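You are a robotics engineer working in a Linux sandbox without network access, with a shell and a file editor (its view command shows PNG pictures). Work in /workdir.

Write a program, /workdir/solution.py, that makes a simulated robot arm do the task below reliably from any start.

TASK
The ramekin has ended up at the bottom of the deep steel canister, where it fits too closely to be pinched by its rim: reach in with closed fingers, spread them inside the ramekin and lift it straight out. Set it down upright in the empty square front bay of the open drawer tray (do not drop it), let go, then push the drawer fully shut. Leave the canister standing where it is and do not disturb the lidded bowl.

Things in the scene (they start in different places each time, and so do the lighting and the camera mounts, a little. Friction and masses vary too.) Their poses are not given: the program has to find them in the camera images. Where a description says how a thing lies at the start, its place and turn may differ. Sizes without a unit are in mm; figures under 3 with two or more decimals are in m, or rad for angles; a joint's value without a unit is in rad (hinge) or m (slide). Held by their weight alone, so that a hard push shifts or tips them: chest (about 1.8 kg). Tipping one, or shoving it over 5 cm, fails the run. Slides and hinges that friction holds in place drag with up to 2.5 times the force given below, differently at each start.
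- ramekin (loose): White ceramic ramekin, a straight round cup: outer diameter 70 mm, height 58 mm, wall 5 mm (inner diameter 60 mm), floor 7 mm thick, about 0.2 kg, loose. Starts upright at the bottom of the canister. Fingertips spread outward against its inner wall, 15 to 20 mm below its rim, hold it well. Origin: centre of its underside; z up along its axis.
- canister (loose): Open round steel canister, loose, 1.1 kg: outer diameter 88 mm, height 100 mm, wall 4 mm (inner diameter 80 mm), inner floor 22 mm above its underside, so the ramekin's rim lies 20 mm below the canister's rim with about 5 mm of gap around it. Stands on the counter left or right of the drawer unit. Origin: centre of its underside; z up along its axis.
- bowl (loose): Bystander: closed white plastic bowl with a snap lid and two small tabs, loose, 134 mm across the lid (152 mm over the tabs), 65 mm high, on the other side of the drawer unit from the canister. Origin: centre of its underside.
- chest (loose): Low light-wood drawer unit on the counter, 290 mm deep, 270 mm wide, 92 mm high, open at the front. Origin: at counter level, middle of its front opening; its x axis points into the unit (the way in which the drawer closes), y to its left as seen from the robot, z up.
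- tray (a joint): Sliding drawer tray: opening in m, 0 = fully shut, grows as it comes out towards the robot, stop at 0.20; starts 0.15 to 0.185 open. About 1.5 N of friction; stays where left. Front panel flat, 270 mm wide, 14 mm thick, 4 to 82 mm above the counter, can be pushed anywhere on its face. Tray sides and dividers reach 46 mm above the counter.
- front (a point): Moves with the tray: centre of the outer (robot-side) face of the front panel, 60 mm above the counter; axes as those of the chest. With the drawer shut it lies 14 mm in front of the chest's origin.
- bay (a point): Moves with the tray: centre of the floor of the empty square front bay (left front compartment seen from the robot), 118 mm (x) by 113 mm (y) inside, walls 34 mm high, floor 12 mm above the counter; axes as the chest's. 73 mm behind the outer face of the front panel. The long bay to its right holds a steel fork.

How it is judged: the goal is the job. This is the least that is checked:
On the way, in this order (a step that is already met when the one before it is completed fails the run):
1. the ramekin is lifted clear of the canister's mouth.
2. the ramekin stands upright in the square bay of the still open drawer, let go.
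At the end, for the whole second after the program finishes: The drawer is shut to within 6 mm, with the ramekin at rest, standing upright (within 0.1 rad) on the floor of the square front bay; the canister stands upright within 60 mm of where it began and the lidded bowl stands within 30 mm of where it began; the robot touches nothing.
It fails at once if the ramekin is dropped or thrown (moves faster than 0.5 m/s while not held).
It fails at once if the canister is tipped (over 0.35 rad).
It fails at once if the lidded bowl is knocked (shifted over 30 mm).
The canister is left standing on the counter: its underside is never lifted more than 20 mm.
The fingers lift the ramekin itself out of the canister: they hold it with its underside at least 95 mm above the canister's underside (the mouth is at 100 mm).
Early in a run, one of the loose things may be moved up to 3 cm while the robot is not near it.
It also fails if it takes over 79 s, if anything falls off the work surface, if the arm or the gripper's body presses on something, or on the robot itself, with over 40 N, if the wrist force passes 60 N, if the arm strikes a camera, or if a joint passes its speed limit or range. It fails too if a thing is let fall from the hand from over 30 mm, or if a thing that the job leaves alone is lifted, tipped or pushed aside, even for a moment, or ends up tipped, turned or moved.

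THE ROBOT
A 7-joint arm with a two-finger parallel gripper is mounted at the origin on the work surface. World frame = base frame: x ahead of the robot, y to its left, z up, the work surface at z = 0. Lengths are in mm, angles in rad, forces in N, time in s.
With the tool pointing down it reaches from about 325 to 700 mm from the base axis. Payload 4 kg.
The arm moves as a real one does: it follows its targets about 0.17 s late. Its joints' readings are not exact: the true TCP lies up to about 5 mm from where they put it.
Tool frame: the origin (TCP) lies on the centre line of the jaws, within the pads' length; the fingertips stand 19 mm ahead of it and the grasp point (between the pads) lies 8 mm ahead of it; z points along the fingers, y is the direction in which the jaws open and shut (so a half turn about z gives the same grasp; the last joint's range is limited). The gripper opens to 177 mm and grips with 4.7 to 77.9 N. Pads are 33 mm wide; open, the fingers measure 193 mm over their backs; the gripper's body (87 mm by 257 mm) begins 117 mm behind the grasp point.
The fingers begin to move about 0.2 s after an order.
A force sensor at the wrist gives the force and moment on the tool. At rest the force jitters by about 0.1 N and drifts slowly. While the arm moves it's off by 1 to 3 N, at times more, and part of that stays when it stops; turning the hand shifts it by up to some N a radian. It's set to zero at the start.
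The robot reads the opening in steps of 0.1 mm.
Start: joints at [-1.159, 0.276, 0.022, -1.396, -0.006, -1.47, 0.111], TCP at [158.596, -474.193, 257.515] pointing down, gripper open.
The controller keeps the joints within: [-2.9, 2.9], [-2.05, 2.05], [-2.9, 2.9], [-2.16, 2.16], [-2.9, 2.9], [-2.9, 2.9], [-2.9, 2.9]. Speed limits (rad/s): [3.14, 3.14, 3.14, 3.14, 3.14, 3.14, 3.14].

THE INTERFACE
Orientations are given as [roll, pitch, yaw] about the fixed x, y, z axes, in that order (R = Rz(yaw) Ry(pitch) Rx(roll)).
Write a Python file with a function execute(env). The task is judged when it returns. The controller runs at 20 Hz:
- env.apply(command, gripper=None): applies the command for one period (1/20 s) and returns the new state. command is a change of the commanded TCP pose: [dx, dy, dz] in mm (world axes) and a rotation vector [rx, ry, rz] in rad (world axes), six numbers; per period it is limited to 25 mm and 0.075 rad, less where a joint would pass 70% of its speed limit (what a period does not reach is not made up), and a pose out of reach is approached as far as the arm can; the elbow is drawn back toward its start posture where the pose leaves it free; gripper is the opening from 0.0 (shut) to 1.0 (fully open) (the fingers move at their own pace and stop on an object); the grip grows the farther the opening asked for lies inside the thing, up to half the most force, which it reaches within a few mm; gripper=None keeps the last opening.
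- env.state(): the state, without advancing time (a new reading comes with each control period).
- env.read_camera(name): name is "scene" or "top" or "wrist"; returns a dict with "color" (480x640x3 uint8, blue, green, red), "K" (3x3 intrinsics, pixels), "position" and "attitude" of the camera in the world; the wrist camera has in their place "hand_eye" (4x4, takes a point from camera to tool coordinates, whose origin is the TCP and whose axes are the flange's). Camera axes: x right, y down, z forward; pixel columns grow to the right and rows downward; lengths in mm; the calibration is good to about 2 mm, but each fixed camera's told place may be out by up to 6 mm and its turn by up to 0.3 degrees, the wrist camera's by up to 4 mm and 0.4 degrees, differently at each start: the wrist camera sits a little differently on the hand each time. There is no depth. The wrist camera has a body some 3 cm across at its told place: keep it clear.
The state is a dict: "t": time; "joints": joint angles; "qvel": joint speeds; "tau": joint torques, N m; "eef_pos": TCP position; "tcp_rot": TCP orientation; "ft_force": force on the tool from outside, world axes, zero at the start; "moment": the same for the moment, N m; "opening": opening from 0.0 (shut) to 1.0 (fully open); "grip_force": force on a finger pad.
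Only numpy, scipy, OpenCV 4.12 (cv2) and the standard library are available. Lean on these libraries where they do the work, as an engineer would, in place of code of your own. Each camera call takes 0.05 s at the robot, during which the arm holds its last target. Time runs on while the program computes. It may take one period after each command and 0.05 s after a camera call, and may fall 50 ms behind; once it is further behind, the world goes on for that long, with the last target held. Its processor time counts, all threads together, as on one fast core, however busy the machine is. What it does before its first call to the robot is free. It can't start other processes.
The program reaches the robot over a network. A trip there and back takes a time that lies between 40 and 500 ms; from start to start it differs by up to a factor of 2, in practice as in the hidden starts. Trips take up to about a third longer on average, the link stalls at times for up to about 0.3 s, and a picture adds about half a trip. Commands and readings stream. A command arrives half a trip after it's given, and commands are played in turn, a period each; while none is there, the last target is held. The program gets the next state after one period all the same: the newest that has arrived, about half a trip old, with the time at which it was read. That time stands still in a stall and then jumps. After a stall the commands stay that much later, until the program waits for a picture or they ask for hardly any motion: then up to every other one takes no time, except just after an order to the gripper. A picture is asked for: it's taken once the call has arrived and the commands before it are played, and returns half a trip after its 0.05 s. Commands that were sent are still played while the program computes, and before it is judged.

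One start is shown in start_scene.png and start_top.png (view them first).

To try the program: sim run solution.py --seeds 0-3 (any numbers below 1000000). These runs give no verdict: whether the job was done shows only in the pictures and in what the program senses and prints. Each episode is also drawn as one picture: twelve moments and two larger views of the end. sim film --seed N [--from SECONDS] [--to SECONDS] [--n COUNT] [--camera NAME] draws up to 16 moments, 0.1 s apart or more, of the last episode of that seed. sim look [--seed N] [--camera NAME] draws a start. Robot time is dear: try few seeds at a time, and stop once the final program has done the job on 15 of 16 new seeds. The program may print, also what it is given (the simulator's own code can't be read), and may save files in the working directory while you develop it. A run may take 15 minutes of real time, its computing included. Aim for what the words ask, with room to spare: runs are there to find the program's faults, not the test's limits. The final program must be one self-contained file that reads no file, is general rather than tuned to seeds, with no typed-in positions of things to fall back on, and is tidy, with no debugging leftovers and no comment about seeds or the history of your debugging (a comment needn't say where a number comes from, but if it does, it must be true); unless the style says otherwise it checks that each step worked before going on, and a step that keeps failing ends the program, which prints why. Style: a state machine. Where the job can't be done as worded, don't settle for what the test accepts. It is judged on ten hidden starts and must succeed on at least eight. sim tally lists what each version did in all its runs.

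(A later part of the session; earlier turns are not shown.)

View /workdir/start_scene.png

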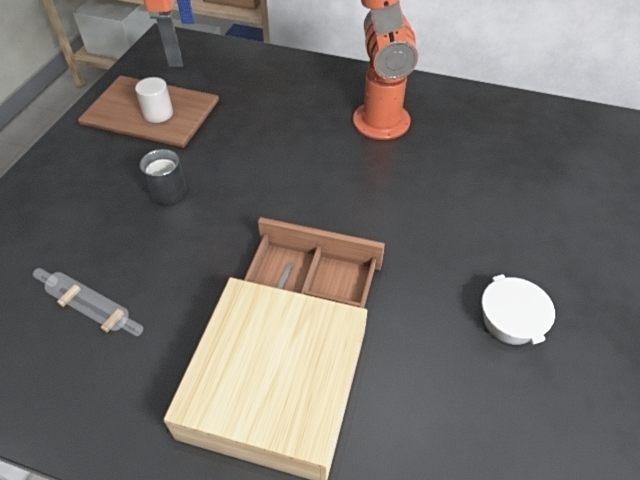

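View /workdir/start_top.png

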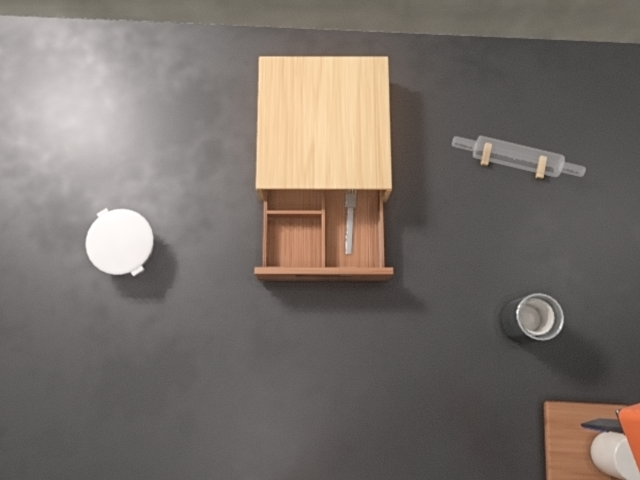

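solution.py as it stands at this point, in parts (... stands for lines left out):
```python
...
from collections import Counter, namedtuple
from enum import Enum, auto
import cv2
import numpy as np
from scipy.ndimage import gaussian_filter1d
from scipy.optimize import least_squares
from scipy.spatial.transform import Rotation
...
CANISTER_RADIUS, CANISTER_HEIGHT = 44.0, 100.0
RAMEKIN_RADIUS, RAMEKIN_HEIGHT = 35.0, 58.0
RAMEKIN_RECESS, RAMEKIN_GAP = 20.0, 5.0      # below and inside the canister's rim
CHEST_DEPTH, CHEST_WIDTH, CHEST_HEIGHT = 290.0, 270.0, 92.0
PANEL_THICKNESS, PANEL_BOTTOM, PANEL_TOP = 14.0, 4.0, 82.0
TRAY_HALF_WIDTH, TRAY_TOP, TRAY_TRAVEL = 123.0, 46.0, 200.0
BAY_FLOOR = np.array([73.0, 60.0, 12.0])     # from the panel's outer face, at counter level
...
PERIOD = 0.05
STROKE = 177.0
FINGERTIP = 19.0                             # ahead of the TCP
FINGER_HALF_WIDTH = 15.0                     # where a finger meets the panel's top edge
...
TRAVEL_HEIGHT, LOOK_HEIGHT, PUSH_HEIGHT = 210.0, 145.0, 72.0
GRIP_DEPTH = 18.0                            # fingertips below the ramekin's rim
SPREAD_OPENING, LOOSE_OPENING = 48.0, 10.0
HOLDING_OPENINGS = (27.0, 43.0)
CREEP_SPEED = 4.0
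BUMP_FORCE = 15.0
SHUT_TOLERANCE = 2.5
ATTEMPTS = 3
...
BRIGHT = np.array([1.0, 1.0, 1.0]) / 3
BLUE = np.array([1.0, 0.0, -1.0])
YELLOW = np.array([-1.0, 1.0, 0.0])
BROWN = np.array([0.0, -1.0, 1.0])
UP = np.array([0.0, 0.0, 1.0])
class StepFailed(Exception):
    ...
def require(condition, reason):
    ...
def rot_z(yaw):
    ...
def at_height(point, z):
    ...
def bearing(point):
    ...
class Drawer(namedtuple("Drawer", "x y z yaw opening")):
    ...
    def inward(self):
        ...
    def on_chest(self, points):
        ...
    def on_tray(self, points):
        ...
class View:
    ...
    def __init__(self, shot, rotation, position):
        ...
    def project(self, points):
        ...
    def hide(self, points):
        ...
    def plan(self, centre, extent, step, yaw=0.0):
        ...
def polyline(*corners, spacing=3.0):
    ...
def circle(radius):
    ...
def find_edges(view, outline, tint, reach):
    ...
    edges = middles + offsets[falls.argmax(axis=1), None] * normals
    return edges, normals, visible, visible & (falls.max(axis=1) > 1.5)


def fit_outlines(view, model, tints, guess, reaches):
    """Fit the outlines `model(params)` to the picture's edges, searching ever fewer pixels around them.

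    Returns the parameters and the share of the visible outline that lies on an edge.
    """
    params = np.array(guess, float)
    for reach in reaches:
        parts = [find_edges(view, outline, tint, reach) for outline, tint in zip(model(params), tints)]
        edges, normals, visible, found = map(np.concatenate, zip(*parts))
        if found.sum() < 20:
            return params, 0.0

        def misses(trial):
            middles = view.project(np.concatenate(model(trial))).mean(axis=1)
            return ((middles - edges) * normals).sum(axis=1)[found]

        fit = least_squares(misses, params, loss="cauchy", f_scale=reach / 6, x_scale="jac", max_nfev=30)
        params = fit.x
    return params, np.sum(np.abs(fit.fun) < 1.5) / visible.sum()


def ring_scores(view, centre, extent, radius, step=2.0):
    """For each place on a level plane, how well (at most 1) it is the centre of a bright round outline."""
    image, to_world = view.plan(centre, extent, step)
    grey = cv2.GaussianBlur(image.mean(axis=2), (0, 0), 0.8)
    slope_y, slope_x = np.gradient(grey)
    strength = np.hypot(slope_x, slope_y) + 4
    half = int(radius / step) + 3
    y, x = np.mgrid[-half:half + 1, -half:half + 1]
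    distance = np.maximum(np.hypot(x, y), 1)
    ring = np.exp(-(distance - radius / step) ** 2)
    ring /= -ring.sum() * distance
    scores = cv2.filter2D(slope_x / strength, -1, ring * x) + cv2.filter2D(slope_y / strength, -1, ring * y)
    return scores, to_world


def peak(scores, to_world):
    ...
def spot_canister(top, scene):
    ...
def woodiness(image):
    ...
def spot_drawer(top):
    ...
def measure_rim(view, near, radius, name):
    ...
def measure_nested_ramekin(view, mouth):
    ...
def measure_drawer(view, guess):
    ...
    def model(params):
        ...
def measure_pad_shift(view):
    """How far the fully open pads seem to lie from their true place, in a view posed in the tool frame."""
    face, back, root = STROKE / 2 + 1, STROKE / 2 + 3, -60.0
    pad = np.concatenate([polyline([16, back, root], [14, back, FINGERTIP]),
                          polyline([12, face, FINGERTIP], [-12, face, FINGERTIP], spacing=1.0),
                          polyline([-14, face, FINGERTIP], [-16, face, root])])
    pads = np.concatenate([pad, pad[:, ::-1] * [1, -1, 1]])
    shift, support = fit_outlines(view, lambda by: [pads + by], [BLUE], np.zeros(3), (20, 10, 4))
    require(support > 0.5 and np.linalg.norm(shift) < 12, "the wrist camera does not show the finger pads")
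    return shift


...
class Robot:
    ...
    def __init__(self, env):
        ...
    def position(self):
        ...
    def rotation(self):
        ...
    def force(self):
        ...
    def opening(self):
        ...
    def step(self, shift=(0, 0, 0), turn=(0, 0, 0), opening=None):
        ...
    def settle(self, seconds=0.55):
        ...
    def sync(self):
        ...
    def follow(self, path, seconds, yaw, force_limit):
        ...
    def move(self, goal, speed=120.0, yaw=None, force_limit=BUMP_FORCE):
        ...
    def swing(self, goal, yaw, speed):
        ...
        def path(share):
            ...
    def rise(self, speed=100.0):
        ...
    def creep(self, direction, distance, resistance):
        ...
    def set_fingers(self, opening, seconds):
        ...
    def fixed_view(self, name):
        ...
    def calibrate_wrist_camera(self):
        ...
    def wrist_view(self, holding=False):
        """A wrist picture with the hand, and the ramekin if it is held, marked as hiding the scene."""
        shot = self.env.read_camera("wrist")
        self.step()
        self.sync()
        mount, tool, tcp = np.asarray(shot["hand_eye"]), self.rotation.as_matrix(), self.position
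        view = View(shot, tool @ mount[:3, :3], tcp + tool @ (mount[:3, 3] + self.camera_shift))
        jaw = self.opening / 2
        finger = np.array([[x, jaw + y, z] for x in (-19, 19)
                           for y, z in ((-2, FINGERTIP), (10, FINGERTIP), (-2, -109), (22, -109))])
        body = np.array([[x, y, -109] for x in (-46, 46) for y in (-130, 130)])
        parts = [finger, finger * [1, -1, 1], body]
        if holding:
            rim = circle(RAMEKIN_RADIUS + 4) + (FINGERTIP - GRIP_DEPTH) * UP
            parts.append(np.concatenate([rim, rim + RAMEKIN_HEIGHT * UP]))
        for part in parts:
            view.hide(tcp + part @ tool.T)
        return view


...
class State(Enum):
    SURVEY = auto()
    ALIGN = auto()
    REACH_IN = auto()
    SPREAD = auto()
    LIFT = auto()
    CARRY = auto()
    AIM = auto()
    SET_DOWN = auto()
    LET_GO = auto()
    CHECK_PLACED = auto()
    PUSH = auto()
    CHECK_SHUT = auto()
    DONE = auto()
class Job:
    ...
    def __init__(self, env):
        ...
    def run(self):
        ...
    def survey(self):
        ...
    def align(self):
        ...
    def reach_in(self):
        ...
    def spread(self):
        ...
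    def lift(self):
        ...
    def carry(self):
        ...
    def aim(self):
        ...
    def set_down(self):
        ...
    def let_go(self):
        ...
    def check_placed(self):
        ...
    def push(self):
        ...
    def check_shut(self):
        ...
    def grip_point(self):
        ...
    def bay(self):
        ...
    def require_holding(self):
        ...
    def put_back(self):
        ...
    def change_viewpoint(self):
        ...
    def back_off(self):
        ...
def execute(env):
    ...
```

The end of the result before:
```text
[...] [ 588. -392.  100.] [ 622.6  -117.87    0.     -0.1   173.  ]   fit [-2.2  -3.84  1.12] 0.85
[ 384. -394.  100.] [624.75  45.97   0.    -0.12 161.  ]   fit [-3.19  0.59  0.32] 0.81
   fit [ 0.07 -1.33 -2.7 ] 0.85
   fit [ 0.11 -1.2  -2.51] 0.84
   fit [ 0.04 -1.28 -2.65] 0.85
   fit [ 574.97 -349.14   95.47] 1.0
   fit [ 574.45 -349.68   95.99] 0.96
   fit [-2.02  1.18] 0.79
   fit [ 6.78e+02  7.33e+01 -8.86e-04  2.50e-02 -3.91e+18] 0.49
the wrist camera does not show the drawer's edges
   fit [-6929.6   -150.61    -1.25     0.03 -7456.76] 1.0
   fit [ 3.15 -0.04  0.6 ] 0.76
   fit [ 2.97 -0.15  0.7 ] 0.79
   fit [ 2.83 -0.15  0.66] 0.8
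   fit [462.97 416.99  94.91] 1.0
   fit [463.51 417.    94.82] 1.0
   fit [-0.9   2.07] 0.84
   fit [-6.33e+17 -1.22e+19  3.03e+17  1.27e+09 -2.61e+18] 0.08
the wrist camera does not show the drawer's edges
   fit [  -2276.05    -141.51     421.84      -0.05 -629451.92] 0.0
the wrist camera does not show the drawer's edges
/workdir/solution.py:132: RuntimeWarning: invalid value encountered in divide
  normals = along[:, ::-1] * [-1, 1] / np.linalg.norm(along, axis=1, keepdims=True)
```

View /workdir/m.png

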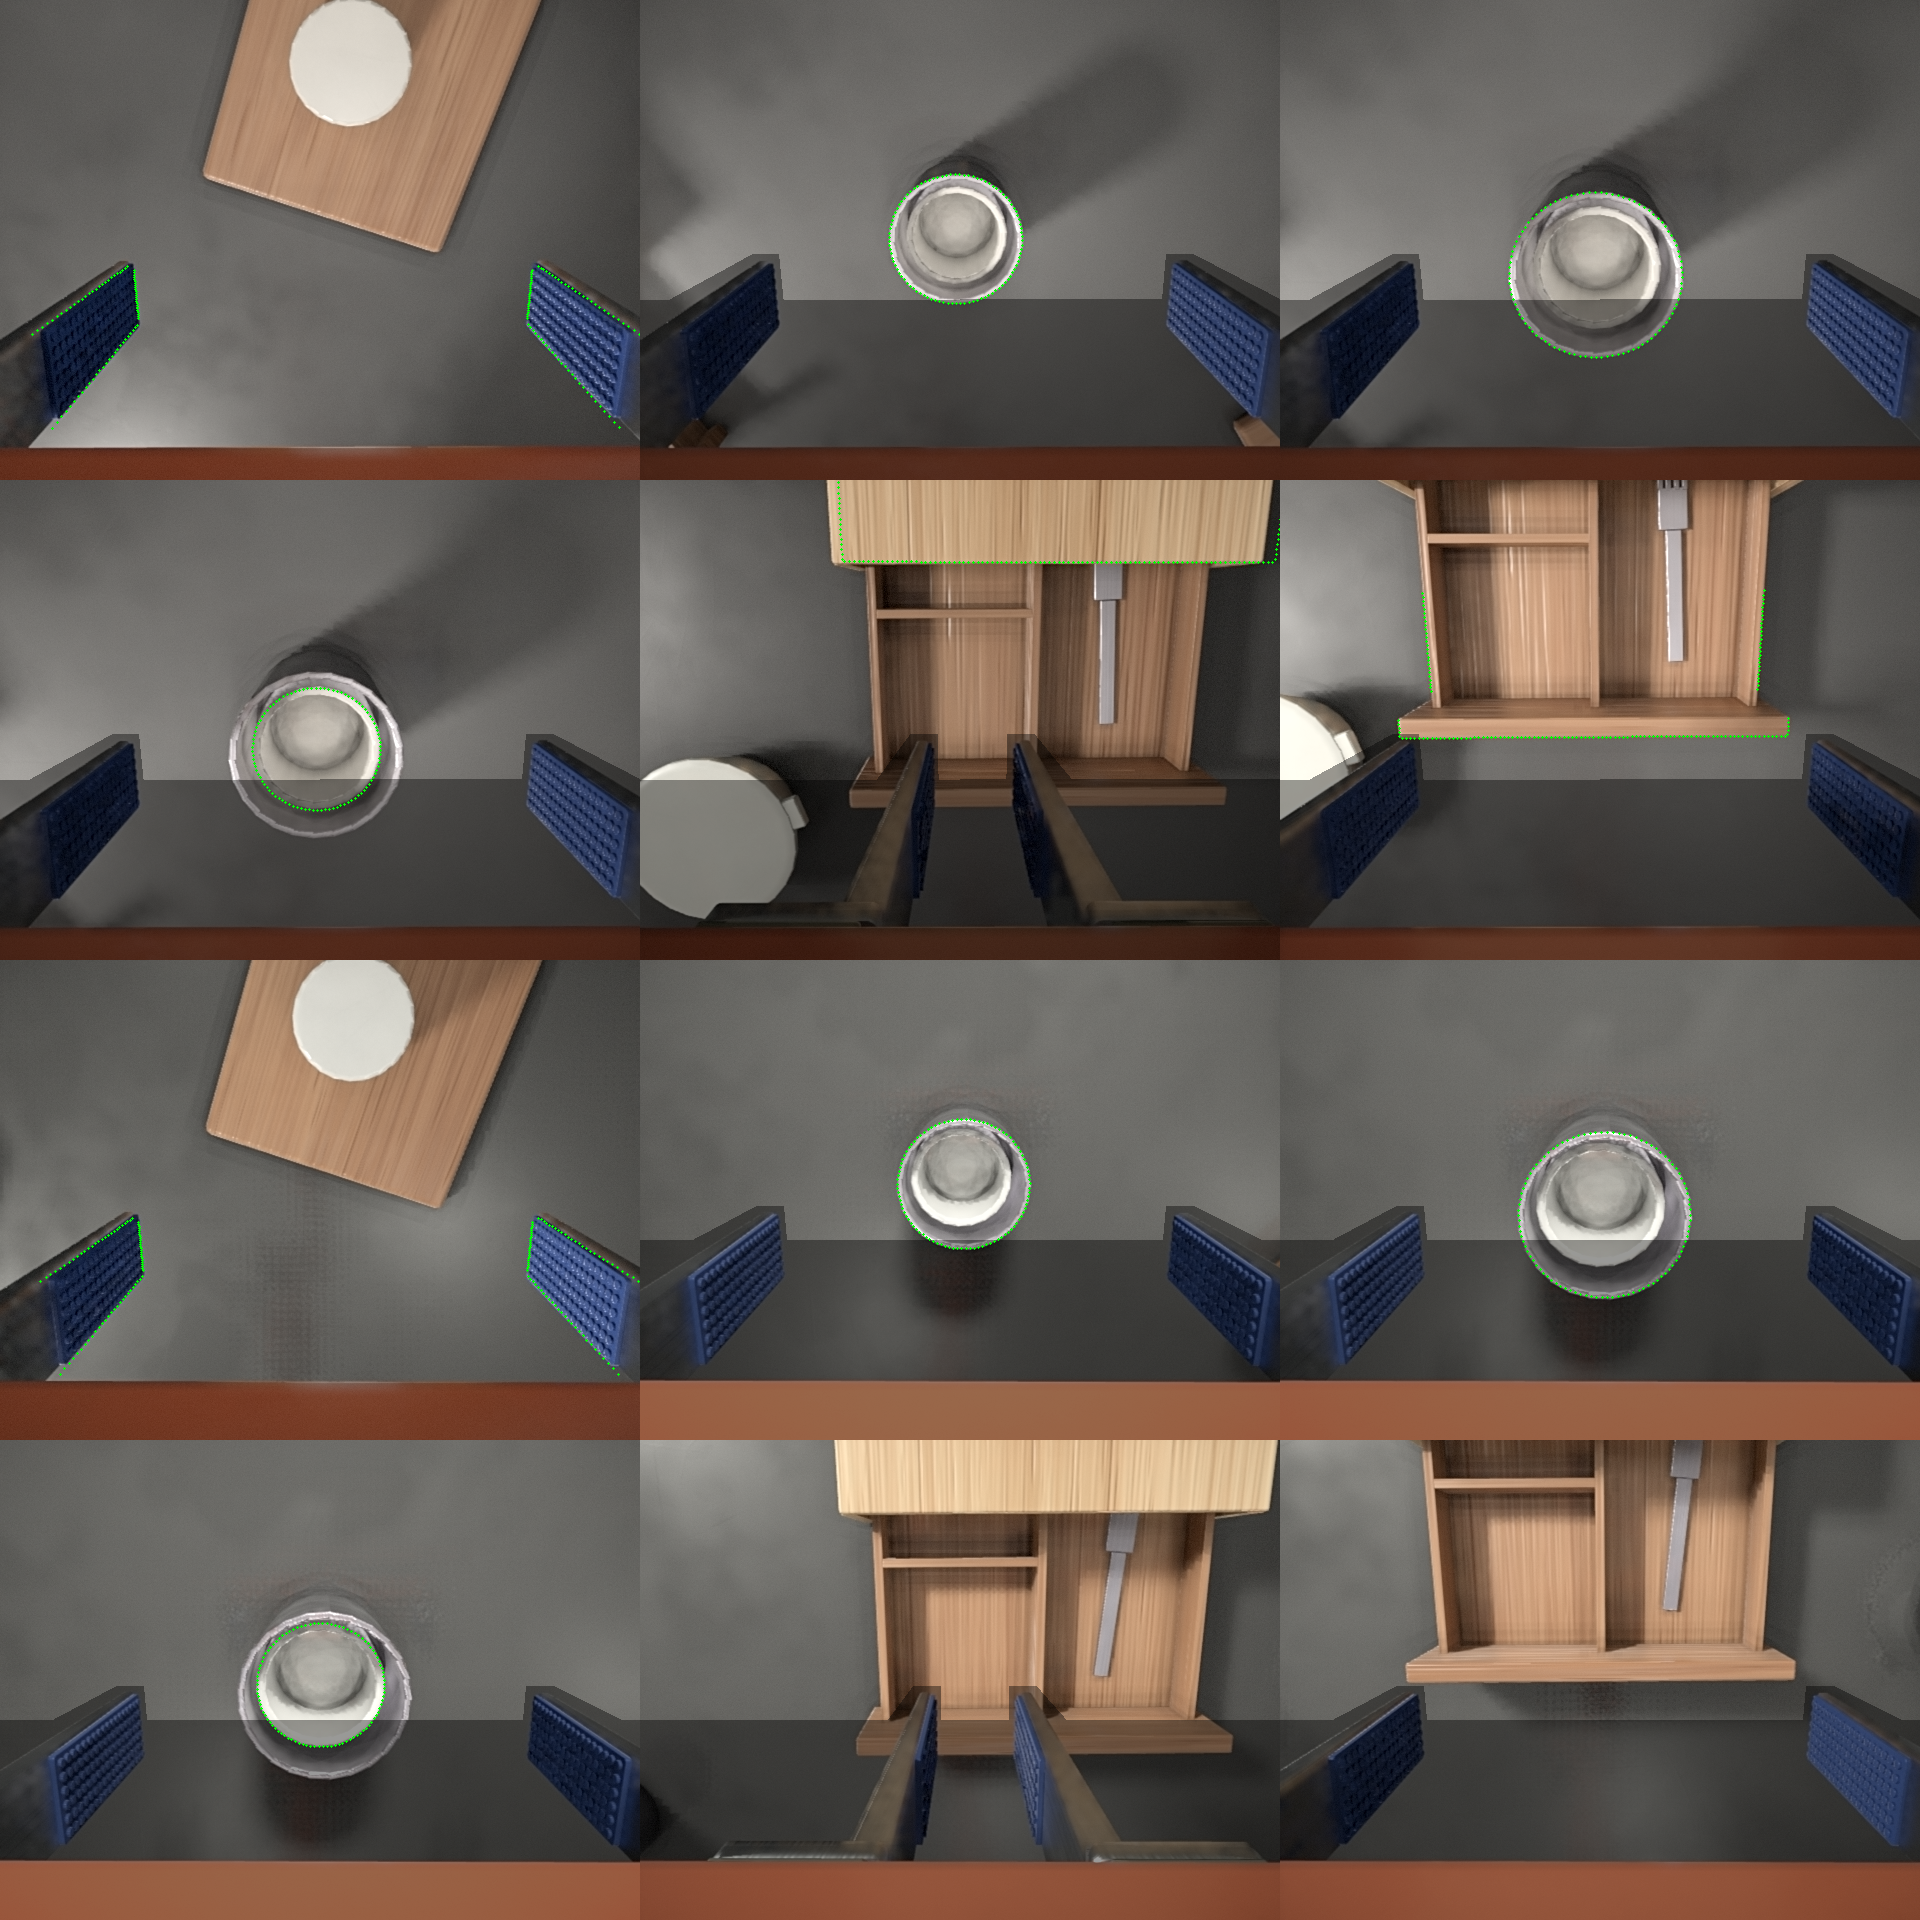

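```bash
cd /workdir; python3 - <<'E'
s=open('solution.py').read()
def rep(a,b):
    global s
    assert s.count(a)==1,a
    s=s.replace(a,b)
rep('''        body = np.array([[x, y, -109] for x in (-46, 46) for y in (-130, 130)])
        parts = [finger, finger * [1, -1, 1], body]
''','''        parts = [finger, finger * [1, -1, 1]]
''')
rep('''            view.hide(tcp + part @ tool.T)
''','''            view.hide(tcp + part @ tool.T)
        view.usable[GRIPPER_BODY_ROW:] = 0
''')
rep('''top edge

''','''top edge
GRIPPER_BODY_ROW = 400                       # the gripper's body shows below this row of a wrist picture

''')
rep("STROKE / 2 + 3, -60.0","STROKE / 2 + 3, -50.0")
rep("[16, back, root]","[15.7, back, root]");rep("[-16, face, root]","[-15.7, face, root]")
a=s.index('    Returns the parameters and');b=s.index('def ring_scores')
s=s[:a]+'''    Returns the parameters and, for the worst outline, the share of its visible part that lies on an edge.
    """
    def misses(trial):
        middles = view.project(np.concatenate(model(trial))).mean(axis=1)
        return ((middles - edges) * normals).sum(axis=1)

    def residuals(trial):
        return np.r_[misses(trial)[found], 0.02 * (trial - guess)]

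    params = np.array(guess, float)
    for reach in reaches:
        parts = [find_edges(view, outline, tint, reach) for outline, tint in zip(model(params), tints)]
        edges, normals, visible, found = map(np.concatenate, zip(*parts))
        params = least_squares(residuals, params, loss="soft_l1", f_scale=0.5, max_nfev=40).x

    owner = np.repeat(range(len(tints)), [len(outline) for outline in model(params)])
    hits = np.bincount(owner, found & (np.abs(misses(params)) < 1.5))
    return params, np.min(hits / np.maximum(np.bincount(owner, visible), 40))


'''+s[b:]
open('solution.py','w').write(s)
E
python3 t5.py | tail -22
cat > dbg_tail.py <<'E'

import pickle as _p
_exec=execute
def execute(env):
    global fit_outlines
    np.set_printoptions(precision=2,suppress=True,linewidth=200)
    D={'log':[],'shots':[],'ims':[],'marks':[]}
    class W:
        def state(s): return env.state()
        def apply(s,c,g=None):
            r=env.apply(c,g);D['log'].append(r);return r
        def read_camera(s,n):
            r=env.read_camera(n);D['shots'].append((n,r,env.state()));return r
    of=fit_outlines;line=[]
    def f(view,model,t,g,r):
        p,s=of(view,model,t,g,r);line.append(f'{p}@{s:.2f}')
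        D['ims'].append((view.image.astype(np.uint8),view.usable,view.project(np.concatenate(model(p))).mean(1)));return p,s
    fit_outlines=f
    oc=Robot.creep
    def cr(s,d,*a):
        t=s.target;r=oc(s,d,*a);line.append(f'creep {r} {(s.target-t)@d:.1f}');return r
    Robot.creep=cr
    def wrap(n):
        o=getattr(Job,n)
        def w(s):
            i=len(D['log']);D['marks'].append((n,i));f0=s.robot.force
            try:o(s)
            finally:
                m=max([np.linalg.norm(l['ft_force']-f0) for l in D['log'][i:]]+[0])
                print(f"{n} t={s.robot.state['t']:.1f} o={s.robot.opening:.1f} dF={m:.1f}",*line);line.clear()
        setattr(Job,n,w)
    for st in list(State)[:-1]:wrap(st.name.lower())
    _exec(W())
    k=int(D['shots'][1][1]['position'][0]*1000);print('id',k)
    _p.dump(D,open(f'data/r{k}.pkl','wb'))
E
cat > show.py <<'E'
import pickle,cv2,numpy as np,sys
ims=[]
for k in sys.argv[2:]:
    D=pickle.load(open(f'data/r{k}.pkl','rb'))
    for i in eval(sys.argv[1]):
        if i>=len(D['ims']):continue
        im,u,q=D['ims'][i];im=(im*(.75+.25*u[...,None])).astype(np.uint8)
        for p in q: cv2.circle(im,tuple(np.int32(p+.5)),1,(0,255,0),-1)
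        ims.append(im)
while len(ims)%3:ims.append(ims[0]*0)
cv2.imwrite('m.png',np.vstack([np.hstack(ims[i:i+3]) for i in range(0,len(ims),3)]))
E
```

```text
[440. 230. 100.] [714.72   2.36   0.     0.08 184.  ]   fit [-0.93 -2.3  -2.06] 0.88
[ 464. -324.  100.] [701.01  51.47   0.     0.08 184.  ]   fit [ 0.19  0.66 -1.88] 0.9
[ 588. -392.  100.] [ 622.6  -117.87    0.     -0.1   173.  ]   fit [-2.13 -3.79  1.14] 0.95
[ 384. -394.  100.] [624.75  45.97   0.    -0.12 161.  ]   fit [-3.18  0.52  0.32] 0.92
   fit [ 0.08 -1.32 -2.72] 0.92
   fit [ 0.15 -1.17 -2.49] 0.89
   fit [ 0.09 -1.25 -2.65] 0.89
   fit [ 574.94 -349.09   95.13] 1.0
   fit [ 574.48 -349.6    96.  ] 1.0
   fit [-1.35  0.82] 0.78
   fit [677.22  80.22  -1.87   0.03 153.56] 0.92
   fit [679.29  79.92  -1.25   0.03 155.67] 0.0
the wrist camera does not show the drawer's edges
   fit [ 3.22 -0.12  0.62] 0.79
   fit [ 3.   -0.21  0.7 ] 0.83
   fit [ 2.85 -0.2   0.65] 0.88
   fit [462.96 416.9   95.32] 1.0
   fit [463.5  417.02  96.13] 0.98
   fit [-0.44  2.28] 0.88
   fit [697.98  22.83  -1.65  -0.06 152.01] 0.97
   fit [701.12  22.47  -1.02  -0.06 154.99] 0.0
the wrist camera does not show the drawer's edges
```

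```bash
cd /workdir; cat solution.py dbg_tail.py > dbg.py; sim run dbg.py --seeds 0-1
```

```text
seed 0: ran (55.14 s, 0.23 s of it while the program computed)
  peaks (forces smoothed over 0.04 s; joint_speed as a share of its limit): {'wrist_N': 7.13, 'joint_speed': 0.2}
  printed:
    survey t=0.0 o=177.0 dF=0.0 [-2.14 -0.16 -1.93]@0.88
    align t=5.0 o=130.1 dF=3.3 [ 484.23 -274.82   96.24]@1.00 [ 483.68 -275.38   96.68]@1.00 [ 0.36 -0.96]@0.67
    reach_in t=9.5 o=0.4 dF=1.2
    spread t=11.6 o=34.0 dF=1.2
    lift t=15.9 o=34.0 dF=2.5
    carry t=19.2 o=34.0 dF=2.1
    aim t=19.5 o=34.0 dF=0.7 [638.97 -22.7   -2.66  -0.13 178.66]@0.55
    AIM failed, trying again: the wrist camera does not show the drawer's edges
    aim t=20.7 o=34.0 dF=0.3 [638.23 -22.63  -2.13  -0.13 178.2 ]@0.59
    AIM failed, trying again: the wrist camera does not show the drawer's edges
    aim t=21.9 o=34.0 dF=0.6 [638.29 -23.04  -1.82  -0.13 178.14]@0.64
    set_down t=29.1 o=34.0 dF=3.6 creep True 11.8
    let_go t=32.4 o=10.1 dF=4.7
    check_placed t=33.9 o=177.0 dF=0.6 [638.63 -22.89  -2.6   -0.13 179.37]@0.57
    CHECK_PLACED failed, trying again: the wrist camera does not show the drawer's edges
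    check_placed t=36.4 o=177.0 dF=0.4 [638.46 -22.85  -2.59  -0.13 179.23]@0.55
    CHECK_PLACED failed, trying again: the wrist camera does not show the drawer's edges
    check_placed t=38.9 o=177.0 dF=0.5 [638.39 -22.85  -2.02  -0.13 178.93]@0.63 [528.62  54.29  66.71]@0.97
    push t=53.4 o=0.4 dF=8.0 creep False 12.0
    check_shut t=53.7 o=0.4 dF=0.5 [630.74 -17.4   -0.64  -0.14 -12.6 ]@0.93
    Done: the ramekin is in the square bay and the drawer is shut.
    id 276659
seed 1: ran (48.18 s, 0.24 s of it while the program computed)
  peaks (forces smoothed over 0.04 s; joint_speed as a share of its limit): {'wrist_N': 6.7, 'joint_speed': 0.21}
  printed:
    survey t=0.0 o=177.0 dF=0.0 [-1.57 -3.85 -1.46]@0.87
    align t=7.6 o=130.1 dF=5.8 [555.18 381.81  96.04]@0.98 [556.23 381.78  97.32]@0.98 [1.38 0.71]@0.72
    reach_in t=12.2 o=0.4 dF=1.2
    spread t=14.3 o=36.2 dF=0.6
    lift t=18.5 o=36.2 dF=2.8
    carry t=21.0 o=36.2 dF=2.0
    aim t=21.3 o=36.2 dF=0.4 [702.8  121.37  -2.18   0.13 161.25]@0.99
    set_down t=27.7 o=36.2 dF=3.4 creep True 10.4
    let_go t=31.0 o=10.1 dF=6.1
    check_placed t=32.5 o=177.0 dF=0.6 [702.78 121.49  -2.05   0.13 161.64]@0.97 [595.06 167.77  71.68]@0.75
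    push t=46.5 o=0.4 dF=4.8 creep False 12.0
    check_shut t=46.7 o=0.4 dF=0.4 [708.26 122.52  -1.07   0.13   0.16]@1.00
    Done: the ramekin is in the square bay and the drawer is shut.
    id 258265
seed 0 drawn, picture: /workdir/pics/film_16_0.png
seed 1 drawn, picture: /workdir/pics/film_16_1.png
2 run
```

```bash
cd /workdir; python3 show.py '[4,-3,-1]' 276659 258265; python3 - <<'E'
import pickle,numpy as np
np.set_printoptions(precision=1,suppress=True,linewidth=200)
for k in (276659,258265):
    D=pickle.load(open(f'data/r{k}.pkl','rb'));m=dict(D['marks']);L=D['log']
    for l in L[m['let_go']-12:m['let_go']+20:3]+L[m['push']+80:m['check_shut']-40:7]:print(round(l['t'],1),l['eef_pos'],l['ft_force'])
    print()
E
```

View /workdir/m.png

View /workdir/pics/film_16_0.png

```text
28.6 [527.6  53.3  69.2] [-3.4 -1.3 -3.2]
28.7 [527.6  53.3  68.6] [-3.1 -0.9 -3.4]
28.9 [527.6  53.3  68. ] [-3.1 -0.6 -3.2]
29.0 [527.7  53.3  67.5] [-3.1 -0.7 -1.7]
29.2 [527.8  53.3  67.4] [-2.9 -1.2  1.4]
29.3 [527.7  53.3  67.1] [-3.3 -0.8  4. ]
29.5 [527.4  53.3  66.3] [-3.7 -0.7  4.7]
29.6 [527.1  53.4  65.6] [-4.1 -0.8  4.8]
29.8 [528.3  53.7  64.6] [-3.2 -0.5 -0.3]
29.9 [528.3  53.7  64.5] [-3.2 -0.6 -0.7]
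30.1 [528.2  53.4  64.6] [-3.2 -0.8 -0.2]
42.9 [411.8   5.9  69.7] [-3.3 -1.  -0.4]
43.3 [417.1   6.3  69.7] [-3.3 -1.1 -0.3]
43.6 [428.    3.3  70.1] [-3.4 -1.3 -0.5]
44.0 [443.3   1.1  70. ] [-7.  -1.6  3.8]
44.3 [463.8  -1.6  70. ] [-8.2 -2.5  3.2]
44.7 [487.6  -4.5  69.8] [-7.8 -3.6  1.4]
45.0 [512.3  -7.7  69.9] [-7.6 -3.4  1.9]
45.4 [536.5 -11.   69.9] [-7.6 -3.9  1.3]
45.7 [558.7 -13.9  70. ] [-7.7 -3.4  1.2]
46.1 [577.3 -16.4  70. ] [-7.7 -4.2  0.1]
46.4 [591.1 -18.3  70. ] [-7.6 -3.8 -1.1]
46.8 [599.2 -19.3  70. ] [-7.3 -3.9 -0.5]
47.1 [601.3 -19.6  70.1] [-7.3 -3.9 -0.6]
47.5 [601.5 -19.7  70. ] [-7.7 -4.   0.5]
47.8 [602.3 -19.8  70.1] [-7.6 -4.1 -0.6]
48.2 [603.6 -19.9  70.1] [-7.4 -4.3 -0.5]
48.5 [605.  -20.1  70.1] [-7.7 -4.3 -0.4]
48.9 [606.4 -20.3  70.1] [-7.4 -4.1 -0.4]
49.2 [607.8 -20.5  70.1] [-7.6 -3.7 -0.1]
49.6 [608.8 -19.8  70.1] [-8.9 -2.9  1.1]
49.9 [610.3 -18.5  70.1] [-8.9 -3.   1.7]
50.3 [611.8 -17.2  70.1] [-8.9 -2.9  2.3]
50.6 [613.2 -16.2  70.1] [-9.1 -2.6  2.6]
51.0 [613.2 -16.1  70.1] [-9.4 -2.7  2.8]
51.3 [603.8 -14.6  73.8] [-2.5 -1.1 -0.9]

27.1 [593.5 167.   69.7] [ 0.9  2.7 -2.5]
27.3 [593.5 167.   69.1] [ 0.8  2.6 -2.8]
27.4 [593.5 167.   68.5] [ 0.8  2.7 -2.8]
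27.6 [593.5 167.   68.1] [ 0.3  2.7 -1.4]
27.7 [593.5 167.   68. ] [0.6 2.9 1.3]
27.9 [593.5 167.   67.9] [0.7 2.9 4.7]
28.0 [593.5 167.   67.8] [0.  2.9 6.7]
28.2 [594.1 167.2  66.1] [ 0.7  3.  -0.7]
28.3 [594.  167.2  65.9] [ 0.8  2.9 -0.5]
28.5 [594.  167.1  65.9] [ 1.1  2.8 -0.5]
28.6 [594.  167.1  65.9] [ 1.   2.8 -0.5]
36.6 [498.2  94.5  69.3] [ 0.6  3.  -0.9]
36.9 [510.   96.   69.6] [0.3 2.2 0.1]
37.3 [526.7  98.   69.6] [-2.6  2.8  1.1]
37.6 [548.3 100.8  69.6] [-1.7  2.9  0.7]
38.0 [572.2 103.9  69.7] [-2.3  2.6  0.4]
38.3 [596.7 107.   69.7] [-1.9  1.7 -0.1]
38.7 [619.8 110.   69.8] [-1.9  2.6  0.6]
39.0 [639.7 112.5  69.8] [-2.2  2.7  0.6]
39.4 [654.6 114.4  69.8] [-1.9  2.   0.4]
39.7 [663.6 115.6  69.8] [-1.6  0.9  0.8]
40.1 [665.7 116.4  69.7] [-1.7  0.9  0.1]
40.4 [665.9 116.5  69.6] [-1.8  0.6  0.4]
40.8 [666.5 116.5  69.7] [-1.6  0.7 -0.6]
41.1 [667.9 116.7  69.7] [-1.6  0.5 -0.8]
41.5 [669.3 117.   69.7] [-1.6  0.5 -0.1]
41.8 [670.7 117.2  69.7] [-1.7  0.6 -0.5]
42.2 [672.  117.3  69.7] [-2.   0.4 -0.6]
42.5 [673.1 118.3  69.7] [-3.4  1.9  0.4]
42.9 [674.7 118.5  69.7] [-4.1  1.8  0. ]
43.2 [676.1 118.7  69.7] [-3.9  2.5 -0.1]
43.6 [677.5 118.8  69.7] [-3.6  2.4 -0.3]
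43.9 [677.8 118.8  69.7] [-3.3  3.1 -0.6]
44.3 [670.4 115.4  72.1] [ 0.5  2.9 -0.8]
```

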